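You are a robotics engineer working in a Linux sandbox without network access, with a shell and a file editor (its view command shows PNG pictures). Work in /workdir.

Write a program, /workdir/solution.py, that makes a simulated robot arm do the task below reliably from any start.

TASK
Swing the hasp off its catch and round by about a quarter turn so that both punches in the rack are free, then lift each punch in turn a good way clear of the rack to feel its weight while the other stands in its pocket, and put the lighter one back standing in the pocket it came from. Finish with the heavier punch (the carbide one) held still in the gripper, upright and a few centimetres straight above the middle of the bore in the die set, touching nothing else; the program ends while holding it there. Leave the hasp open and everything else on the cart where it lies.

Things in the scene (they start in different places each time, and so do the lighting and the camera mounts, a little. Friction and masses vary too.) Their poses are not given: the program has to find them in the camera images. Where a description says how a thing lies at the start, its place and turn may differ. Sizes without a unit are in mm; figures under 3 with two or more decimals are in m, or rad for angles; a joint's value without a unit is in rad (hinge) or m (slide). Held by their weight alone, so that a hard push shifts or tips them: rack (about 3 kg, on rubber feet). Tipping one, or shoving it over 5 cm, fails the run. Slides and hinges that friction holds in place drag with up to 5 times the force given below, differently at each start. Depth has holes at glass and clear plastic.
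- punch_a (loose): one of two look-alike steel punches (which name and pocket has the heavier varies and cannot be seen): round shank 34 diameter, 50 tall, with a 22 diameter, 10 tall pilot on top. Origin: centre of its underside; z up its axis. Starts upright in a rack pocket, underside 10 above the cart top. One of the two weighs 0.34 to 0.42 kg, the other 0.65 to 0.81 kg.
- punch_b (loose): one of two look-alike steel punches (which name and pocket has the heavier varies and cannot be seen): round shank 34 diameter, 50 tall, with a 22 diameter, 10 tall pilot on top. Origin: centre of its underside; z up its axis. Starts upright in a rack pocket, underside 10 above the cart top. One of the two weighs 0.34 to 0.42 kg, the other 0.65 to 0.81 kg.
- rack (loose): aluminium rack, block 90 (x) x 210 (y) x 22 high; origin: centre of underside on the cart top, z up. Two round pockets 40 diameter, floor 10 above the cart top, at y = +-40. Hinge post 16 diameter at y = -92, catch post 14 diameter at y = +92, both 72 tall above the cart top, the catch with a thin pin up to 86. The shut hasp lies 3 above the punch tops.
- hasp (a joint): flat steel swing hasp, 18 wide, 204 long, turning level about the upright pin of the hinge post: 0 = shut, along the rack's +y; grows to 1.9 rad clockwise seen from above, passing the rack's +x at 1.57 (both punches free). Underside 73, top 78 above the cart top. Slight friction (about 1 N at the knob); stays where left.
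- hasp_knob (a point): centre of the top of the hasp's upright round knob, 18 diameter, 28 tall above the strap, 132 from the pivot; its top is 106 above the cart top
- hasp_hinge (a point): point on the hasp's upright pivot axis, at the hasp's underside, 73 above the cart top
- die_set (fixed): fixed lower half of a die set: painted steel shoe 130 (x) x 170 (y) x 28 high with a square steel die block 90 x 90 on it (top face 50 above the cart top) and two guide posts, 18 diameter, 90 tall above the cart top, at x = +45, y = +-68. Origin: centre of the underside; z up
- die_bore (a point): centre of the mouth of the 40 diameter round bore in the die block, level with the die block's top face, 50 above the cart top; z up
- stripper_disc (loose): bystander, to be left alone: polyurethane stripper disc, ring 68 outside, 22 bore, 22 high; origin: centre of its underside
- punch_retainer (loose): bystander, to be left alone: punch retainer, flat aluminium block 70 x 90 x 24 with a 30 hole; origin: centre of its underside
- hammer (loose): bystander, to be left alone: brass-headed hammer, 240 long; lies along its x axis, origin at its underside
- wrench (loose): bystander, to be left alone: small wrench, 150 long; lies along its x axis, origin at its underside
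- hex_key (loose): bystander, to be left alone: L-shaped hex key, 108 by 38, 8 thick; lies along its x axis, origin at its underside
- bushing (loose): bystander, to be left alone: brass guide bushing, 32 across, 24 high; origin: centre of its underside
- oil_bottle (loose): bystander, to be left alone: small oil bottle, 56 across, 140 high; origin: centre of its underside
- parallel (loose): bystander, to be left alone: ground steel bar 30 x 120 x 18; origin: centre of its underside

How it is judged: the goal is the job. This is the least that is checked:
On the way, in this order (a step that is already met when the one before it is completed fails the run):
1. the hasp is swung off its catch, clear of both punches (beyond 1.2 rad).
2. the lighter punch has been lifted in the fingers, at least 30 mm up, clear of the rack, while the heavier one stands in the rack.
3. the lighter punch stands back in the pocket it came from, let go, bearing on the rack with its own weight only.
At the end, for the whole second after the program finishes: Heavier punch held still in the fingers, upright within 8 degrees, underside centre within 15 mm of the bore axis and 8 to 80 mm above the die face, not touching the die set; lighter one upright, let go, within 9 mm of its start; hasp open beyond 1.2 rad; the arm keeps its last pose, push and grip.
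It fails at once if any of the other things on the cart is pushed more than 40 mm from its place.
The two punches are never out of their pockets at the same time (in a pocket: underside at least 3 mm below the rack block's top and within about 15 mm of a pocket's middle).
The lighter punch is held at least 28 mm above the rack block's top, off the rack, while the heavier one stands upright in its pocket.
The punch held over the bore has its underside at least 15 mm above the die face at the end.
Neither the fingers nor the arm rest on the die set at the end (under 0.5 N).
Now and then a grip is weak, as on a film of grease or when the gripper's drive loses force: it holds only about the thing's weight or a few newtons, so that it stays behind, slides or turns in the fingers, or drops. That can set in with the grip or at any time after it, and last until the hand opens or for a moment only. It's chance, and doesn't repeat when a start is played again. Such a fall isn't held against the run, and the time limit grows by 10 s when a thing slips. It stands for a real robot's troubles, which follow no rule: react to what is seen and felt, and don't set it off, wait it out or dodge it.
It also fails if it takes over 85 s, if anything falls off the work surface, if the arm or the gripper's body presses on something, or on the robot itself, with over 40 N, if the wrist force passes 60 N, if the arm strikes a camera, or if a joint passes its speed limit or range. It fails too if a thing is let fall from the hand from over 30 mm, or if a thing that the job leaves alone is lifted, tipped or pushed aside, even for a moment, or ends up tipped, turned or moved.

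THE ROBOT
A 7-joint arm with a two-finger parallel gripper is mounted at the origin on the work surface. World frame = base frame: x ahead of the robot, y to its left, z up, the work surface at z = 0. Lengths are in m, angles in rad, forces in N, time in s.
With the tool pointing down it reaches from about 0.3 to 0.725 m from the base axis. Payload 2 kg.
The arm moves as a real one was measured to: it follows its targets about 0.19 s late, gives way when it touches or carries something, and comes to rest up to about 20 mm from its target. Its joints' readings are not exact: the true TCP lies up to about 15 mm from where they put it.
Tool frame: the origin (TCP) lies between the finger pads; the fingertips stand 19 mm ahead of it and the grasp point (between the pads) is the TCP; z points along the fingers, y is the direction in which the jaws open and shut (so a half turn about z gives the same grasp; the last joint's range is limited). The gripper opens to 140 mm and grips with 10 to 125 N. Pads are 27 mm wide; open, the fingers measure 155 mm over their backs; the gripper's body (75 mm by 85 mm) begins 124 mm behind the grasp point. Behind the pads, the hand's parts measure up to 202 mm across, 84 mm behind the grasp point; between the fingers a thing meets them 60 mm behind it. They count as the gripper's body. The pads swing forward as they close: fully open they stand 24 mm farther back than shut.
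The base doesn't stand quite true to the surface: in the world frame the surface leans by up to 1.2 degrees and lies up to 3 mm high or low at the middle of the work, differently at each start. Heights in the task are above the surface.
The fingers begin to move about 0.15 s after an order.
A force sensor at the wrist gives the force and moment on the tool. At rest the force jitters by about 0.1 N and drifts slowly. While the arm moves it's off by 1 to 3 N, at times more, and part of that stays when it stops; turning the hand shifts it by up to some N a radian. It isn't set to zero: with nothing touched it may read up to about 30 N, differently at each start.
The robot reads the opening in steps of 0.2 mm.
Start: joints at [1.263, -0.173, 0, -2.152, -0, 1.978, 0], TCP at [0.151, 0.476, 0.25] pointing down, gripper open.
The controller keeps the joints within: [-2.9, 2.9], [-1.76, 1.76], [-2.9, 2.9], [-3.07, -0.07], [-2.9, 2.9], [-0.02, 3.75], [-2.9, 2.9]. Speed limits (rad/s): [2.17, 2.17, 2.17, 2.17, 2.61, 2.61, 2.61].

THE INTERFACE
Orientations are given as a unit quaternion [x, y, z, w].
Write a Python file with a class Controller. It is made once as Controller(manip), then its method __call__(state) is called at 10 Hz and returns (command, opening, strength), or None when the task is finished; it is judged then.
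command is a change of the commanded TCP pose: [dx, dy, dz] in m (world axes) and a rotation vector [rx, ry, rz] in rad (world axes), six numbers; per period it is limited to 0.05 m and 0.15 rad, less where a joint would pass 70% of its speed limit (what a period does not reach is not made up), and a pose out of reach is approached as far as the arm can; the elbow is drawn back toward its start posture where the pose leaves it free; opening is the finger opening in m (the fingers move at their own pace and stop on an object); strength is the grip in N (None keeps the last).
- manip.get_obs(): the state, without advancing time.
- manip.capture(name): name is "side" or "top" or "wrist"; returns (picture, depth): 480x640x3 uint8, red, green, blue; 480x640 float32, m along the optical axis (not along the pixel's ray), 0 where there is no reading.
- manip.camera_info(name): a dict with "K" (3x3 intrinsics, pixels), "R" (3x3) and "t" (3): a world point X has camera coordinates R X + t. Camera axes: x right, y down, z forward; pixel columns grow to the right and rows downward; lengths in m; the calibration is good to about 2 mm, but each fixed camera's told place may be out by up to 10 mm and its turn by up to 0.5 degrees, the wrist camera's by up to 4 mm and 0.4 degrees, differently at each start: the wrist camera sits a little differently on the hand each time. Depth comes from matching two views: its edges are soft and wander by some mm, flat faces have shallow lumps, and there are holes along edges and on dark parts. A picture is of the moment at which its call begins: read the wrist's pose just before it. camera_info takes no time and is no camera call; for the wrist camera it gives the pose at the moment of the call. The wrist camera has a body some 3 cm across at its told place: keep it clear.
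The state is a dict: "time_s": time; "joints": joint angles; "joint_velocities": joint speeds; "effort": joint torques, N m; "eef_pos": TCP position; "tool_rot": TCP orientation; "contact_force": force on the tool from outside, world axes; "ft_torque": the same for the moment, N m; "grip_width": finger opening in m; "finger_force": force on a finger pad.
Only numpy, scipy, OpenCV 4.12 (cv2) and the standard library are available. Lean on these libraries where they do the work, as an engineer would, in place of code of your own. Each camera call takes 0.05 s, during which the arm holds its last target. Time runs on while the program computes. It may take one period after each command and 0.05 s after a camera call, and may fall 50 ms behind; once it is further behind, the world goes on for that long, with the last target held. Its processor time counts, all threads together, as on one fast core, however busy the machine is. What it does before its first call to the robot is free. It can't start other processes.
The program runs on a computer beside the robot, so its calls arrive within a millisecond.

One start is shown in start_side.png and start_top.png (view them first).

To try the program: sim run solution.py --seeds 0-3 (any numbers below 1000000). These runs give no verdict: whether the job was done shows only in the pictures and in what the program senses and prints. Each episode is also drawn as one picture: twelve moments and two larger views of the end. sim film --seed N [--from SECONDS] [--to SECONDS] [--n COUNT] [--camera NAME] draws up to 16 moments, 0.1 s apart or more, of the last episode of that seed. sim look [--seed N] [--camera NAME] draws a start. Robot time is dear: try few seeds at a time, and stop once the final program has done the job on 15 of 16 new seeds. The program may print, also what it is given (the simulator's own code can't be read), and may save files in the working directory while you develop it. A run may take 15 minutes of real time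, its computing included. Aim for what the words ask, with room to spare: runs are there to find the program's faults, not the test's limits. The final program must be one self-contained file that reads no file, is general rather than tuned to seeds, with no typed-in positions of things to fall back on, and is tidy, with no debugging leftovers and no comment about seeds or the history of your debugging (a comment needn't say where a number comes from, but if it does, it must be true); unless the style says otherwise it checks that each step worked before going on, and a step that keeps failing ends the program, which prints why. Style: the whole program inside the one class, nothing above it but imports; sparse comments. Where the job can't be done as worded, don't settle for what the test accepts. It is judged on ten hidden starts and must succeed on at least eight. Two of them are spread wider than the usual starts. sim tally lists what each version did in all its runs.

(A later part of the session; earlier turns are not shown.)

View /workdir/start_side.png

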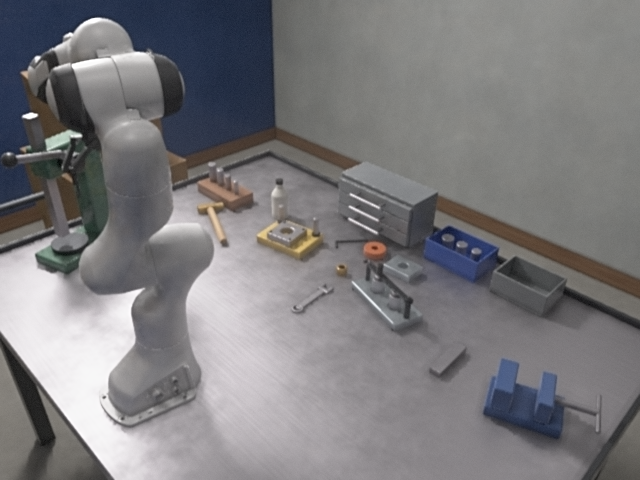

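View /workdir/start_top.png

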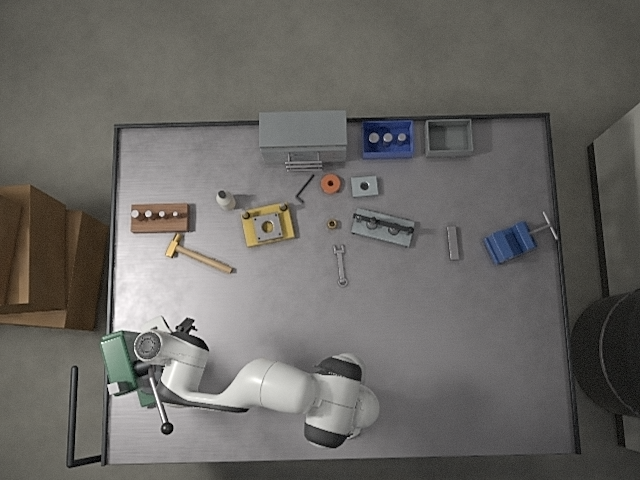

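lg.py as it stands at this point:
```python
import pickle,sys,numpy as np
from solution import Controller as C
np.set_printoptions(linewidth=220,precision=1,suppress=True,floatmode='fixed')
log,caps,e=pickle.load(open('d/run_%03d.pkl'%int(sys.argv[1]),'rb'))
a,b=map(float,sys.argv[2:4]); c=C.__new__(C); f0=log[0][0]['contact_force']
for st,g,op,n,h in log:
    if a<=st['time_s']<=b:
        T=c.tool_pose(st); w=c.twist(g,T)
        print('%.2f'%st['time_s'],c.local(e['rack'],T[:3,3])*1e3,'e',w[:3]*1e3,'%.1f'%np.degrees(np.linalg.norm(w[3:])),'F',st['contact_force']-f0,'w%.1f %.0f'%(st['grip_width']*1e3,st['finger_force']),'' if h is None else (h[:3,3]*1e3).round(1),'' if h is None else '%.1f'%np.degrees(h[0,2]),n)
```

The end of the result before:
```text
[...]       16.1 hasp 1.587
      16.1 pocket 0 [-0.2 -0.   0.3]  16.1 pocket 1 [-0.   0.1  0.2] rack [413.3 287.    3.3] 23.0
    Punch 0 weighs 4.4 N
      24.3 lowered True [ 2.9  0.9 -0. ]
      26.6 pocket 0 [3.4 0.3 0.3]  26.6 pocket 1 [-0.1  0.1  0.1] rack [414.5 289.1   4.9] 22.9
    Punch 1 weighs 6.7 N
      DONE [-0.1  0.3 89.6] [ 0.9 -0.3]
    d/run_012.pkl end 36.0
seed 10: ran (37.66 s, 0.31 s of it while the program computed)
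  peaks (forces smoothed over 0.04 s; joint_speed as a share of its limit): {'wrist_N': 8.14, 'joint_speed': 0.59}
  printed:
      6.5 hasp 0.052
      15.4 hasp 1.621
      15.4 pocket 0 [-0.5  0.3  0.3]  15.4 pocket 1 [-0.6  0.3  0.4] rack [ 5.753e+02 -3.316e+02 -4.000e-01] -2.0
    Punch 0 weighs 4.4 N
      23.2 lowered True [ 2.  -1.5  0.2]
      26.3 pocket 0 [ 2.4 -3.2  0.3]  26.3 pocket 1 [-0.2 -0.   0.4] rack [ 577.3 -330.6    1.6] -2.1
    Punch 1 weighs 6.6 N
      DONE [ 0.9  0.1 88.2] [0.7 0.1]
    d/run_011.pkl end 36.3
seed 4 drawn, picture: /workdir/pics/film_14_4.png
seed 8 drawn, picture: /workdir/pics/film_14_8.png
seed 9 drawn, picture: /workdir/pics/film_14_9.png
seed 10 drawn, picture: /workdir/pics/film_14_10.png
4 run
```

```bash
cd /workdir; python3 lg.py 12 17.5 25.5; echo; python3 lg.py 11 20 24.5; echo; python3 lg.py 13 40 42.3; python3 lg.py 13 0 16.5 | awk 'NR%4==0'
```

```text
17.52 [ -2.0 -39.9  47.0] e [-0.6  1.2 -0.7] 0.9 F [-0.0 -0.2  0.1] w55.0 0   weigh/grasp/settle
17.62 [ -1.9 -39.9  47.0] e [-0.5  1.3 -0.7] 0.9 F [-0.1 -0.0  0.1] w55.0 0   weigh/grasp/settle
17.73 [ -1.9 -40.2  47.0] e [-0.3  1.0 -0.7] 0.9 F [0.0 0.1 0.2] w55.0 0   weigh/grasp/settle
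17.82 [ -1.9 -40.6  47.0] e [-0.2  0.7 -0.7] 0.9 F [-0.1  0.1  0.2] w55.0 0   weigh/grasp/vertical_force/wait
17.93 [ -1.8 -41.0  47.0] e [ 0.0  0.4 -0.7] 0.9 F [-0.3 -0.0  0.1] w55.0 0   weigh/grasp/vertical_force/wait
18.02 [ -1.8 -41.2  47.0] e [ 0.1  0.1 -0.7] 0.9 F [-0.1  0.2  0.3] w55.0 0   weigh/grasp/vertical_force/wait
18.12 [ -1.8 -41.3  47.0] e [ 0.2  0.0 -0.7] 0.9 F [-0.1 -0.0  0.3] w55.0 0   weigh/grasp/vertical_force/wait
18.23 [ -1.8 -41.4  47.0] e [ 0.2 -0.0 -0.7] 0.9 F [-0.2  0.1  0.3] w55.0 0   weigh/grasp/fingers/wait
18.32 [ -1.7 -41.4  47.0] e [ 0.3 -0.0 -0.7] 0.9 F [-0.2  0.1  0.1] w55.0 0   weigh/grasp/fingers/wait
18.43 [ -1.7 -41.4  47.0] e [ 0.3 -0.0 -0.7] 0.9 F [-0.2 -0.1  0.0] w45.0 0   weigh/grasp/fingers/wait
18.52 [ -1.2 -41.4  47.5] e [ 0.8  0.2 -0.2] 0.9 F [ 0.3  0.5 -3.4] w31.8 40   weigh/grasp/fingers/wait
18.62 [ -1.4 -41.5  47.3] e [ 0.7  0.0 -2.3] 0.9 F [-0.5 -0.1  0.6] w31.8 40 [ 3.2 -0.0 38.8] 0.6 weigh/grasp/move/follow
18.77 [ -1.3 -41.5  47.3] e [ 0.7 -0.1 -6.4] 0.9 F [-0.5  0.1  0.4] w31.8 40 [ 3.3 -0.0 38.8] 0.4 weigh/grasp/move/follow
18.93 [ -1.4 -41.5  47.3] e [  0.7  -0.1 -10.5] 0.9 F [-0.4  0.1  0.4] w31.8 40 [ 3.1 -0.0 38.8] 0.7 weigh/grasp/move/follow
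19.07 [ -1.3 -41.5  47.3] e [  0.8  -0.2 -12.3] 0.9 F [ 0.0  0.0 -1.8] w31.8 40 [ 3.0 -0.0 38.9] 0.8 weigh/grasp/move/follow
19.23 [ -1.3 -41.4  47.4] e [  0.7  -0.1 -12.3] 0.9 F [-0.2 -0.0 -4.1] w31.8 40 [ 3.1 -0.0 38.9] 0.7 weigh/grasp/wait
19.38 [ -0.6 -41.0  48.7] e [  1.1   0.8 -14.9] 0.8 F [-0.1 -0.0 -4.2] w31.8 40 [ 2.9 -0.0 38.9] 0.9 weigh/move/follow
19.52 [ -0.1 -40.8  51.6] e [  1.2   1.8 -21.5] 0.7 F [-0.0 -0.0 -4.4] w31.8 40 [ 3.0 -0.0 38.8] 0.8 weigh/move/follow
19.68 [ -0.6 -41.1  56.3] e [  0.5   2.0 -28.6] 0.5 F [-0.0  0.3 -4.5] w31.8 40 [ 3.0 -0.0 38.8] 0.9 weigh/move/follow
19.82 [ -1.2 -42.3  65.4] e [  0.1   1.4 -30.2] 0.3 F [ 0.2  0.5 -4.1] w31.8 40 [ 3.1 -0.0 38.9] 0.6 weigh/move/follow
19.98 [ -0.8 -44.1  78.4] e [  0.8   0.5 -23.3] 0.3 F [-0.7  0.4 -3.5] w31.8 40 [ 2.8 -0.0 38.9] 0.9 weigh/move/follow
20.12 [ -0.4 -45.8  91.7] e [  1.8  -0.7 -10.6] 0.4 F [ 0.3  0.7 -4.3] w31.8 40 [ 2.7 -0.0 38.9] 1.1 weigh/move/follow
20.27 [ -0.6 -46.7 101.2] e [ 1.8 -1.5 -1.0] 0.5 F [ 0.1  0.1 -3.7] w31.8 40 [ 3.0 -0.0 38.8] 0.6 weigh/weight/settle
20.43 [ -1.1 -46.9 104.5] e [ 1.4 -1.8  2.3] 0.6 F [-0.2  0.2 -3.7] w31.8 40 [ 2.8 -0.0 38.8] 1.0 weigh/weight/settle
20.57 [ -1.3 -46.7 104.5] e [ 1.1 -1.7  2.3] 0.5 F [-0.5 -0.1 -4.0] w31.8 40 [ 3.1 -0.0 38.9] 0.7 weigh/weight/vertical_force/wait
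20.73 [ -1.4 -46.1 104.6] e [ 0.8 -1.3  2.3] 0.5 F [-0.3  0.2 -4.2] w31.8 40 [ 2.9 -0.0 38.9] 0.8 weigh/weight/vertical_force/wait
20.88 [ -1.5 -45.8 104.5] e [ 0.6 -0.9  2.3] 0.5 F [-0.2  0.0 -4.0] w31.8 40 [ 3.0 -0.0 38.9] 0.8 weigh/weight/vertical_force/wait
21.02 [ -1.5 -45.7 104.5] e [ 0.6 -0.9  2.3] 0.5 F [-0.1 -0.1 -4.1] w31.8 40 [ 3.1 -0.0 38.9] 0.6 weigh/weight/vertical_force/wait
21.18 [ -1.5 -45.8 104.5] e [ 1.7 -1.6  7.6] 0.6 F [-0.2 -0.2 -4.1] w31.8 40 [ 2.9 -0.0 38.9] 1.0 set_down/lower/lower
21.38 [ -1.5 -45.7 104.5] e [ 1.6 -1.5 12.8] 0.6 F [-0.1 -0.3 -4.1] w31.8 40 [ 2.9 -0.0 38.8] 1.0 set_down/lower/lower
21.52 [ -2.9 -45.5 103.4] e [ 0.2 -1.7 16.9] 0.5 F [-0.5  0.3 -4.2] w31.8 40 [ 2.9 -0.0 38.9] 1.0 set_down/lower/lower
21.68 [ -6.5 -45.2  99.4] e [-3.2 -2.9 18.2] 0.5 F [-0.5  0.0 -3.7] w31.8 40 [ 2.8 -0.0 38.9] 1.0 set_down/lower/lower
21.82 [ -8.4 -44.9  93.5] e [-5.0 -3.3 17.5] 0.7 F [-0.1  0.1 -3.2] w31.8 40 [ 2.9 -0.0 38.9] 0.8 set_down/lower/lower
21.98 [ -7.4 -44.4  86.4] e [-4.3 -2.5 15.6] 0.7 F [-0.6 -0.1 -3.5] w31.8 40 [ 3.1 -0.0 38.9] 0.6 set_down/lower/lower
22.12 [ -5.9 -43.8  78.8] e [-3.1 -1.5 12.9] 0.7 F [ 0.2 -0.0 -4.2] w31.8 40 [ 2.9 -0.0 39.0] 0.8 set_down/lower/lower
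22.27 [ -5.1 -43.0  72.2] e [-1.8 -1.3 10.6] 0.8 F [-0.9 -0.0 -4.2] w31.8 40 [ 3.0 -0.0 38.9] 0.8 set_down/lower/lower
22.48 [ -4.1 -42.5  65.8] e [-1.0 -0.5  7.7] 0.9 F [ 0.1 -0.1 -4.2] w31.8 40 [ 2.8 -0.0 38.9] 1.0 set_down/lower/lower
22.62 [ -3.5 -42.3  62.8] e [-0.5 -0.1  8.0] 0.8 F [-0.4 -0.2 -3.9] w31.8 40 [ 3.1 -0.0 38.8] 0.6 set_down/lower/lower
22.77 [ -2.8 -42.2  60.2] e [0.0 0.5 8.3] 0.8 F [-0.3 -0.1 -3.7] w31.8 40 [ 3.1 -0.0 38.8] 0.8 set_down/lower/lower
22.93 [ -2.4 -42.0  57.2] e [0.3 0.6 7.9] 0.9 F [-0.8  0.2 -4.6] w31.8 40 [ 2.8 -0.0 38.8] 1.0 set_down/lower/lower
23.07 [ -2.0 -41.8  54.1] e [0.6 1.0 6.7] 0.8 F [-0.4 -0.3 -3.7] w31.8 40 [ 3.2 -0.0 38.8] 0.5 set_down/lower/lower
23.23 [ -1.6 -41.7  51.1] e [0.9 1.2 5.4] 0.8 F [-0.6  0.0 -4.5] w31.8 40 [ 2.9 -0.0 38.9] 0.9 set_down/lower/lower
23.38 [ -1.7 -41.6  48.5] e [0.8 1.4 4.4] 0.8 F [-0.0  0.0 -4.1] w31.8 40 [ 3.2 -0.0 38.8] 0.6 set_down/lower/lower
23.52 [ -1.3 -41.5  47.4] e [1.2 1.5 4.9] 0.8 F [ 0.1  0.0 -2.3] w31.8 40 [ 3.3 -0.0 38.7] 0.4 set_down/lower/lower
23.68 [ -1.0 -41.5  47.4] e [1.5 1.6 6.6] 0.8 F [-0.4 -0.0 -1.3] w31.8 40 [ 2.7 -0.0 38.8] 1.1 set_down/lower/lower
23.82 [ -0.7 -41.4  47.3] e [1.7 1.9 8.2] 0.7 F [-0.9 -0.4  0.4] w31.8 40 [ 2.9 -0.0 38.8] 1.0 set_down/lower/lower
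23.98 [  0.1 -41.5  47.2] e [2.5 2.1 8.0] 0.5 F [-2.1 -0.4  4.6] w31.8 40 [ 3.1 -0.0 38.8] 0.6 set_down/lower/lower
24.12 [  0.0 -41.5  47.1] e [2.4 2.0 8.0] 0.5 F [-2.6 -1.0  7.0] w31.8 40 [ 2.8 -0.0 38.8] 0.9 set_down/lower/lower
24.27 [  0.1 -41.5  47.1] e [2.4 2.0 8.0] 0.5 F [-2.6 -0.9  7.2] w31.8 40   set_down/withdraw/fingers/wait
24.43 [  0.1 -41.5  47.1] e [2.4 2.0 8.0] 0.5 F [-2.6 -1.0  7.2] w31.8 40   set_down/withdraw/fingers/wait
24.52 [ -0.0 -41.6  46.4] e [2.4 1.9 7.3] 0.5 F [ 0.1 -0.0 -0.3] w41.7 0   set_down/withdraw/fingers/wait
24.62 [ -0.6 -41.8  43.9] e [1.9 1.4 4.8] 0.4 F [-0.5  0.1 -0.8] w55.0 0   set_down/withdraw/fingers/wait
24.73 [ -1.4 -42.1  42.3] e [ 1.4  0.8 -2.1] 0.4 F [-0.0  0.1 -0.1] w55.0 0   set_down/withdraw/move/follow
24.82 [ -1.5 -42.3  41.8] e [  1.3   0.6 -15.9] 0.4 F [-0.1  0.1 -0.3] w55.0 0   set_down/withdraw/move/follow
24.93 [ -1.5 -42.2  41.8] e [  1.3   0.6 -33.0] 0.4 F [-0.1  0.1 -0.0] w55.0 0   set_down/withdraw/move/follow
25.02 [ -0.8 -42.1  43.2] e [  2.0   0.9 -48.7] 0.4 F [-0.6  0.2 -1.3] w55.0 0   set_down/withdraw/move/follow
25.12 [  1.1 -42.1  50.1] e [  3.6   1.8 -54.5] 0.5 F [-0.3  1.1 -1.1] w55.0 0   set_down/withdraw/move/follow
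25.23 [  2.1 -42.4  64.4] e [  4.6   2.1 -44.6] 0.6 F [-0.7  0.9 -2.7] w55.0 0   set_down/withdraw/move/follow
25.32 [  3.0 -43.0  83.6] e [  5.4   2.2 -27.6] 0.7 F [-0.6 -0.1 -0.3] w55.0 0   set_down/withdraw/rise/move/follow
25.43 [  2.7 -43.5 101.4] e [  5.2   1.8 -11.9] 1.0 F [-0.2  0.1  1.9] w55.0 0   set_down/withdraw/rise/move/follow

20.06 [ -3.6 -44.6 103.5] e [-1.9  0.7  2.2] 0.9 F [-0.4 -0.4 -4.1] w32.0 40 [ 4.1  0.0 38.2] 0.3 weigh/weight/vertical_force/wait
20.21 [ -3.6 -44.6 103.4] e [-1.5 -0.1  7.0] 1.0 F [-0.4 -0.3 -4.1] w32.0 40 [ 4.1  0.0 38.1] 0.2 set_down/lower/lower
20.41 [ -3.6 -44.6 103.4] e [-1.5  0.0 12.3] 1.1 F [-0.3 -0.3 -4.2] w32.0 40 [ 4.1  0.0 38.2] 0.3 set_down/lower/lower
20.56 [ -3.7 -43.9 102.1] e [-1.5  0.9 16.3] 0.9 F [-0.5 -0.5 -3.2] w32.0 40 [ 4.2  0.0 38.1] 0.2 set_down/lower/lower
20.71 [ -4.9 -42.8  97.5] e [-2.7  2.0 16.8] 0.8 F [ 0.4 -0.5 -4.1] w32.0 40 [ 4.3  0.0 38.1] 0.1 set_down/lower/lower
20.86 [ -6.9 -41.7  90.9] e [-4.7  3.1 15.5] 1.2 F [-0.4 -0.4 -4.7] w32.0 40 [ 4.1  0.0 38.2] 0.4 set_down/lower/lower
21.01 [ -7.2 -41.4  84.1] e [-4.9  3.5 13.9] 1.4 F [-0.1 -0.1 -4.1] w32.0 40 [ 4.5  0.0 38.2] -0.2 set_down/lower/lower
21.16 [ -6.3 -41.4  77.6] e [-4.0  3.4 12.2] 1.3 F [-0.0  0.3 -4.4] w32.0 40 [ 4.2  0.0 38.2] 0.3 set_down/lower/lower
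21.31 [ -4.2 -42.7  72.1] e [-1.4  0.9 11.1] 1.2 F [-0.0 -0.4 -3.8] w32.0 40 [ 3.9  0.0 38.2] 0.5 set_down/lower/lower
21.51 [ -3.5 -43.2  65.9] e [-0.7  0.3  8.6] 1.1 F [ 0.1 -0.3 -4.8] w32.0 40 [ 4.0  0.0 38.3] 0.4 set_down/lower/lower
21.66 [ -3.3 -43.0  62.7] e [-0.5  0.5  8.7] 1.0 F [-0.6  0.0 -4.0] w32.0 40 [ 4.1  0.0 38.3] 0.3 set_down/lower/lower
21.81 [ -2.5 -43.3  59.8] e [0.3 0.2 8.7] 0.9 F [-0.1 -0.2 -4.5] w32.0 40 [ 4.1  0.0 38.2] 0.3 set_down/lower/lower
21.96 [ -1.6 -43.8  56.6] e [ 1.1 -0.3  8.0] 0.8 F [-0.1 -0.7 -3.7] w32.0 40 [ 4.1  0.0 38.2] 0.2 set_down/lower/lower
22.11 [ -1.2 -44.1  53.3] e [ 1.6 -0.7  6.7] 0.8 F [-0.4 -0.4 -3.8] w32.0 40 [ 4.1  0.0 38.2] 0.3 set_down/lower/lower
22.26 [ -0.7 -44.5  50.2] e [ 2.0 -1.0  5.3] 0.7 F [ 0.1 -0.4 -4.0] w32.0 40 [ 4.1  0.0 38.2] 0.3 set_down/lower/lower
22.41 [ -0.6 -44.6  47.9] e [ 2.1 -1.3  4.6] 0.8 F [-0.2 -0.0 -4.0] w32.0 40 [ 3.9  0.0 38.3] 0.6 set_down/lower/lower
22.56 [ -0.4 -44.9  46.9] e [ 2.3 -1.4  5.3] 0.7 F [-0.4  0.0 -2.5] w32.0 40 [ 4.2  0.0 38.2] 0.3 set_down/lower/lower
22.71 [ -0.4 -44.8  46.8] e [ 2.3 -1.5  6.8] 0.6 F [-0.4 -0.1 -1.5] w32.0 40 [ 3.9  0.0 38.2] 0.4 set_down/lower/lower
22.86 [ -0.4 -44.9  46.7] e [ 2.3 -1.3  6.7] 0.6 F [-1.4  0.7  1.7] w32.0 40 [ 4.2  0.0 38.2] 0.3 set_down/lower/lower
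23.01 [ -0.5 -44.9  46.6] e [ 2.3 -1.4  6.6] 0.6 F [-1.8  0.8  3.4] w32.0 40 [ 4.2  0.0 38.2] 0.3 set_down/lower/lower
23.16 [ -0.4 -44.8  46.7] e [ 2.4 -1.3  6.7] 0.6 F [-1.8  0.9  3.7] w32.0 40   set_down/withdraw/fingers/wait
23.31 [ -0.4 -44.9  46.6] e [ 2.3 -1.4  6.7] 0.6 F [-1.9  0.9  3.8] w32.0 40   set_down/withdraw/fingers/wait
23.41 [ -0.1 -45.0  46.2] e [ 2.6 -1.5  6.2] 0.5 F [-0.6 -0.0  0.3] w41.7 0   set_down/withdraw/fingers/wait
23.51 [  0.5 -45.2  45.0] e [ 3.2 -1.7  5.1] 0.4 F [-0.2  0.3  0.0] w55.0 0   set_down/withdraw/fingers/wait
23.61 [  0.5 -45.3  44.4] e [ 3.2 -1.9 -0.9] 0.4 F [ 0.1 -0.2  0.1] w55.0 0   set_down/withdraw/move/follow
23.71 [  0.5 -45.3  44.2] e [  3.1  -2.2 -14.3] 0.4 F [-0.1  0.0  0.1] w55.0 0   set_down/withdraw/move/follow
23.81 [  0.5 -45.4  44.2] e [  3.0  -2.4 -31.6] 0.4 F [-0.1 -0.2 -0.2] w55.0 0   set_down/withdraw/move/follow
23.91 [  1.2 -45.8  46.0] e [  3.5  -3.0 -46.7] 0.4 F [ 0.2  0.1 -1.2] w55.0 0   set_down/withdraw/move/follow
24.01 [  3.4 -47.3  53.9] e [  5.6  -4.6 -51.6] 0.8 F [ 0.3 -0.4 -1.1] w55.0 0   set_down/withdraw/move/follow
24.11 [  3.5 -47.9  68.5] e [  5.7  -5.0 -41.4] 1.1 F [ 0.6 -0.3 -0.6] w55.0 0   set_down/withdraw/move/follow
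24.21 [  2.1 -47.5  87.7] e [  4.5  -4.4 -24.0] 1.2 F [-0.8  0.2  0.7] w55.0 0   set_down/withdraw/rise/move/follow
24.31 [  0.7 -46.7 105.7] e [ 3.1 -3.2 -7.6] 1.4 F [ 1.1 -0.4  1.6] w55.0 0   set_down/withdraw/rise/move/follow
24.41 [ -0.4 -45.6 117.4] e [ 2.1 -7.2  2.9] 1.5 F [-0.4 -0.6  1.9] w55.0 0   look_at_pocket/move/follow

40.08 [  2.4 -43.2  48.9] e [ 1.0 -0.9 -2.1] 0.9 F [ 0.5  0.8 -0.1] w31.8 40 [-2.5 -0.0 39.0] -0.5 weigh/grasp/move/follow
40.23 [  2.4 -43.2  48.9] e [ 1.0 -0.9 -6.3] 0.9 F [0.6 1.0 0.3] w31.8 40 [-2.4 -0.0 38.8] -0.5 weigh/grasp/move/follow
40.38 [  2.4 -43.2  48.9] e [  1.0  -1.1 -10.4] 0.9 F [0.5 1.1 0.5] w31.8 40 [-2.6 -0.0 38.9] -0.5 weigh/grasp/move/follow
40.53 [  2.4 -43.2  49.0] e [  1.0  -1.1 -12.2] 0.9 F [ 0.8  0.7 -1.8] w31.8 40 [-2.5 -0.0 38.9] -0.5 weigh/grasp/move/follow
40.68 [  2.5 -43.2  49.1] e [  1.1  -1.2 -12.1] 0.9 F [ 0.9  0.6 -4.2] w31.8 40 [-2.8 -0.0 39.0] -0.2 weigh/grasp/wait
40.83 [  2.6 -43.3  49.4] e [  1.4  -1.2 -15.7] 0.8 F [ 0.4  1.0 -6.5] w31.8 39 [-2.3 -0.0 39.1] -0.9 weigh/move/follow
40.98 [  2.8 -43.3  49.7] e [  1.8  -1.2 -24.9] 0.8 F [ 0.6  0.9 -6.9] w31.8 39 [-2.4 -0.0 39.3] -0.7 weigh/move/follow
41.13 [  2.5 -42.8  52.7] e [0.0 0.0 0.0] 0.0 F [ 0.4  1.2 -8.0] w31.6 39 [-2.4 -0.0 42.3] -0.4 rescue
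41.28 [  0.7 -41.5  60.3] e [-2.0  1.1  7.6] 0.3 F [-0.2  1.4 -7.6] w31.2 39   rescue/withdraw/fingers/wait
41.43 [  0.0 -41.0  60.8] e [-2.7  1.5  8.1] 0.4 F [ 0.3  1.8 -7.3] w31.0 42   rescue/withdraw/fingers/wait
41.53 [ -0.1 -40.9  60.2] e [-2.9  1.6  7.4] 0.4 F [ 0.5  1.2 -0.7] w41.0 0   rescue/withdraw/fingers/wait
41.63 [  0.7 -41.3  60.8] e [-2.0  1.3  8.1] 0.3 F [ 0.6  1.3 -0.1] w55.0 0   rescue/withdraw/fingers/wait
41.73 [  1.2 -41.7  61.2] e [-1.5  1.0  3.2] 0.3 F [ 0.3  1.3 -0.2] w55.0 0   rescue/withdraw/move/follow
41.83 [  1.4 -41.7  61.4] e [-1.4  0.7 -9.9] 0.3 F [ 0.3  1.4 -0.3] w55.0 0   rescue/withdraw/move/follow
41.93 [  2.0 -42.2  61.9] e [ -1.0   0.0 -26.2] 0.2 F [ 0.3  1.2 -0.5] w55.0 0   rescue/withdraw/move/follow
42.03 [  3.9 -43.8  64.5] e [  1.0  -1.6 -40.0] 0.1 F [ 0.5  1.8 -1.3] w55.0 0   rescue/withdraw/move/follow
42.13 [  5.3 -45.1  72.0] e [  2.5  -2.6 -44.5] 0.2 F [ 0.6  1.3 -1.1] w55.0 0   rescue/withdraw/move/follow
42.23 [  6.3 -45.9  85.4] e [  3.6  -3.0 -34.6] 0.2 F [ 0.7  0.8 -1.2] w55.0 0   rescue/withdraw/move/follow
0.52 [-163.0  776.4  257.2] e [-38.5  42.6   0.4] 4.5 F [-1.0  1.3  0.2] w140.0 0   survey/move/follow
0.92 [-104.4  702.8  252.7] e [-64.6  82.7   1.6] 7.7 F [ 0.1  2.2 -1.4] w140.0 0   survey/move/follow
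1.32 [-30.8 569.1 249.4] e [-75.3  75.6   5.8] 8.2 F [ 1.9 -0.2  1.0] w140.0 0   survey/move/follow
1.72 [ 33.8 453.8 240.4] e [-61.8  46.4   2.3] 5.2 F [ 0.0 -0.2 -0.8] w140.0 0   survey/move/follow
2.12 [ 85.3 392.0 235.8] e [-8.4  1.8 -0.8] 0.6 F [ 0.2  0.2 -0.5] w140.0 0   survey/settle
2.64 [ 96.9 390.0 235.4] e [ 5.8 43.0  0.7] 6.1 F [-0.4  0.9 -1.0] w140.0 0   survey/move/follow
3.04 [ 88.8 317.2 230.1] e [ 17.7 107.8   3.7] 17.0 F [-2.3 -0.1  0.5] w140.0 0   survey/move/follow
3.44 [ 41.3 168.4 222.8] e [  3.9 102.6   7.4] 18.1 F [-1.0  1.1 -0.1] w140.0 0   survey/move/follow
3.84 [  0.1  51.8 213.5] e [-13.7  51.2   4.5] 7.5 F [ 2.0 -2.1 -0.5] w140.0 0   survey/move/follow
4.24 [  3.7   2.4 206.8] e [-2.1  2.9 -1.0] 0.9 F [ 0.0 -0.4 -0.4] w140.0 0   survey/settle
4.88 [  7.8  -3.8 205.8] e [ 3.2 -3.6  0.1] 5.4 F [ 0.6  0.2 -0.3] w105.1 0   open_hasp/move/follow
5.28 [  7.3  -2.8 205.7] e [ 3.0 -5.5  5.3] 12.3 F [ 0.2  0.9 -0.6] w49.9 0   open_hasp/move/follow
5.68 [  6.6   3.9 196.9] e [ 2.1 -3.3  4.2] 16.6 F [-0.2 -0.1 -0.7] w49.9 0   open_hasp/move/follow
6.08 [  5.6  10.1 191.0] e [ 1.1 -2.3  7.6] 19.5 F [-0.6 -0.5  0.0] w49.9 0   open_hasp/move/follow
6.48 [  5.1  16.2 181.5] e [ 0.7 -1.9  8.2] 20.9 F [ 0.1 -0.2  0.6] w49.9 0   open_hasp/move/follow
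6.88 [  4.1  21.8 172.5] e [-0.1 -2.1  9.3] 20.6 F [-0.8  0.1  0.1] w49.9 0   open_hasp/move/follow
7.28 [  3.7  26.5 162.1] e [-0.3 -2.6  8.1] 18.6 F [ 0.7  0.8 -1.5] w49.9 0   open_hasp/move/follow
7.68 [  4.4  30.1 151.5] e [ 0.5 -3.1  5.0] 15.0 F [-0.0  0.7  0.1] w49.9 0   open_hasp/move/follow
8.08 [  4.3  33.7 145.1] e [ 0.4 -2.2  3.3] 9.7 F [0.2 1.0 0.2] w49.9 0   open_hasp/move/follow
8.48 [  4.3  35.9 140.6] e [ 0.2 -0.8  0.2] 3.0 F [ 0.3  1.5 -0.5] w49.9 0   open_hasp/move/follow
8.88 [  4.5  35.7 139.4] e [ 0.4 -1.0  1.2] 1.3 F [0.8 1.4 0.1] w49.9 0   open_hasp/move/follow
9.28 [  3.7  36.5 133.6] e [-0.3  0.1 23.2] 1.2 F [0.3 2.1 0.7] w49.9 0   open_hasp/move/follow
9.68 [  1.8  37.6 106.1] e [-2.4  0.4  1.6] 1.2 F [-0.1  1.0  0.1] w49.9 0   open_hasp/fingers/wait
10.08 [  3.8  37.4 102.3] e [-3.3  0.1 -2.1] 2.1 F [0.3 1.3 0.0] w24.0 0   open_hasp/follow
10.48 [  8.2  37.3 104.3] e [-20.4   0.2   0.0] 8.0 F [-0.3  1.2 -0.9] w24.0 0   open_hasp/follow
10.88 [ 27.8  33.8 104.6] e [-35.7   6.7   0.5] 12.4 F [-4.4  3.4  0.2] w24.0 2   open_hasp/follow
11.28 [ 71.2  16.7 104.5] e [-28.1  17.1   0.3] 14.7 F [-2.2  3.6  2.9] w24.0 2   open_hasp/follow
11.68 [103.6 -13.5 104.0] e [-20.7  23.9  -0.1] 14.5 F [-3.0  2.3  1.9] w24.0 2   open_hasp/follow
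12.08 [122.5 -49.4 103.3] e [-11.9  23.8  -0.7] 12.0 F [-2.3  3.4  0.9] w24.0 2   open_hasp/follow
12.48 [132.9 -78.8 101.7] e [-1.8 17.4 -2.1] 7.3 F [-2.6  3.6  2.1] w24.0 2   open_hasp/follow
12.88 [135.3 -96.8 101.0] e [ 3.0  3.0 -2.4] 1.7 F [-1.7  3.5 -0.3] w24.0 2   open_hasp/wait
13.28 [135.3 -99.2 100.9] e [ 3.3  0.6 -2.4] 1.0 F [-2.4  4.2 -0.2] w24.0 2   open_hasp/fingers/wait
13.68 [ 140.3 -106.2  106.3] e [  9.3  -5.8 -14.5] 0.6 F [ 1.0  0.7 -0.0] w45.0 0   open_hasp/rise/move/follow
14.08 [ 143.8 -105.0  127.0] e [ 12.4  -4.3 -27.3] 1.1 F [-0.5  1.4 -1.0] w45.0 0   open_hasp/rise/move/follow
14.48 [ 134.9 -101.6  161.2] e [17.6 -5.0  8.9] 9.2 F [1.4 0.7 0.4] w74.7 0   open_hasp/look_at_pocket/move/follow
14.88 [109.9 -89.9 147.0] e [25.6 -6.3 -0.5] 18.7 F [ 0.6  0.1 -2.5] w75.1 0   open_hasp/look_at_pocket/move/follow
15.28 [ 76.0 -76.4 148.4] e [31.1 -8.3  6.6] 21.1 F [ 2.2  2.0 -1.0] w75.1 0   open_hasp/look_at_pocket/move/follow
15.68 [ 35.9 -58.2 140.2] e [23.1 -5.5  3.0] 17.0 F [2.0 2.2 0.3] w75.1 0   open_hasp/look_at_pocket/move/follow
16.08 [  7.4 -44.8 137.3] e [ 7.3 -0.5  2.0] 6.6 F [ 0.5  0.4 -1.0] w75.1 0   open_hasp/look_at_pocket/move/follow
16.48 [  0.1 -40.5 135.7] e [-0.5  2.6  2.5] 1.1 F [ 0.3  1.7 -0.1] w75.1 0   weigh/grasp/move/follow
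```

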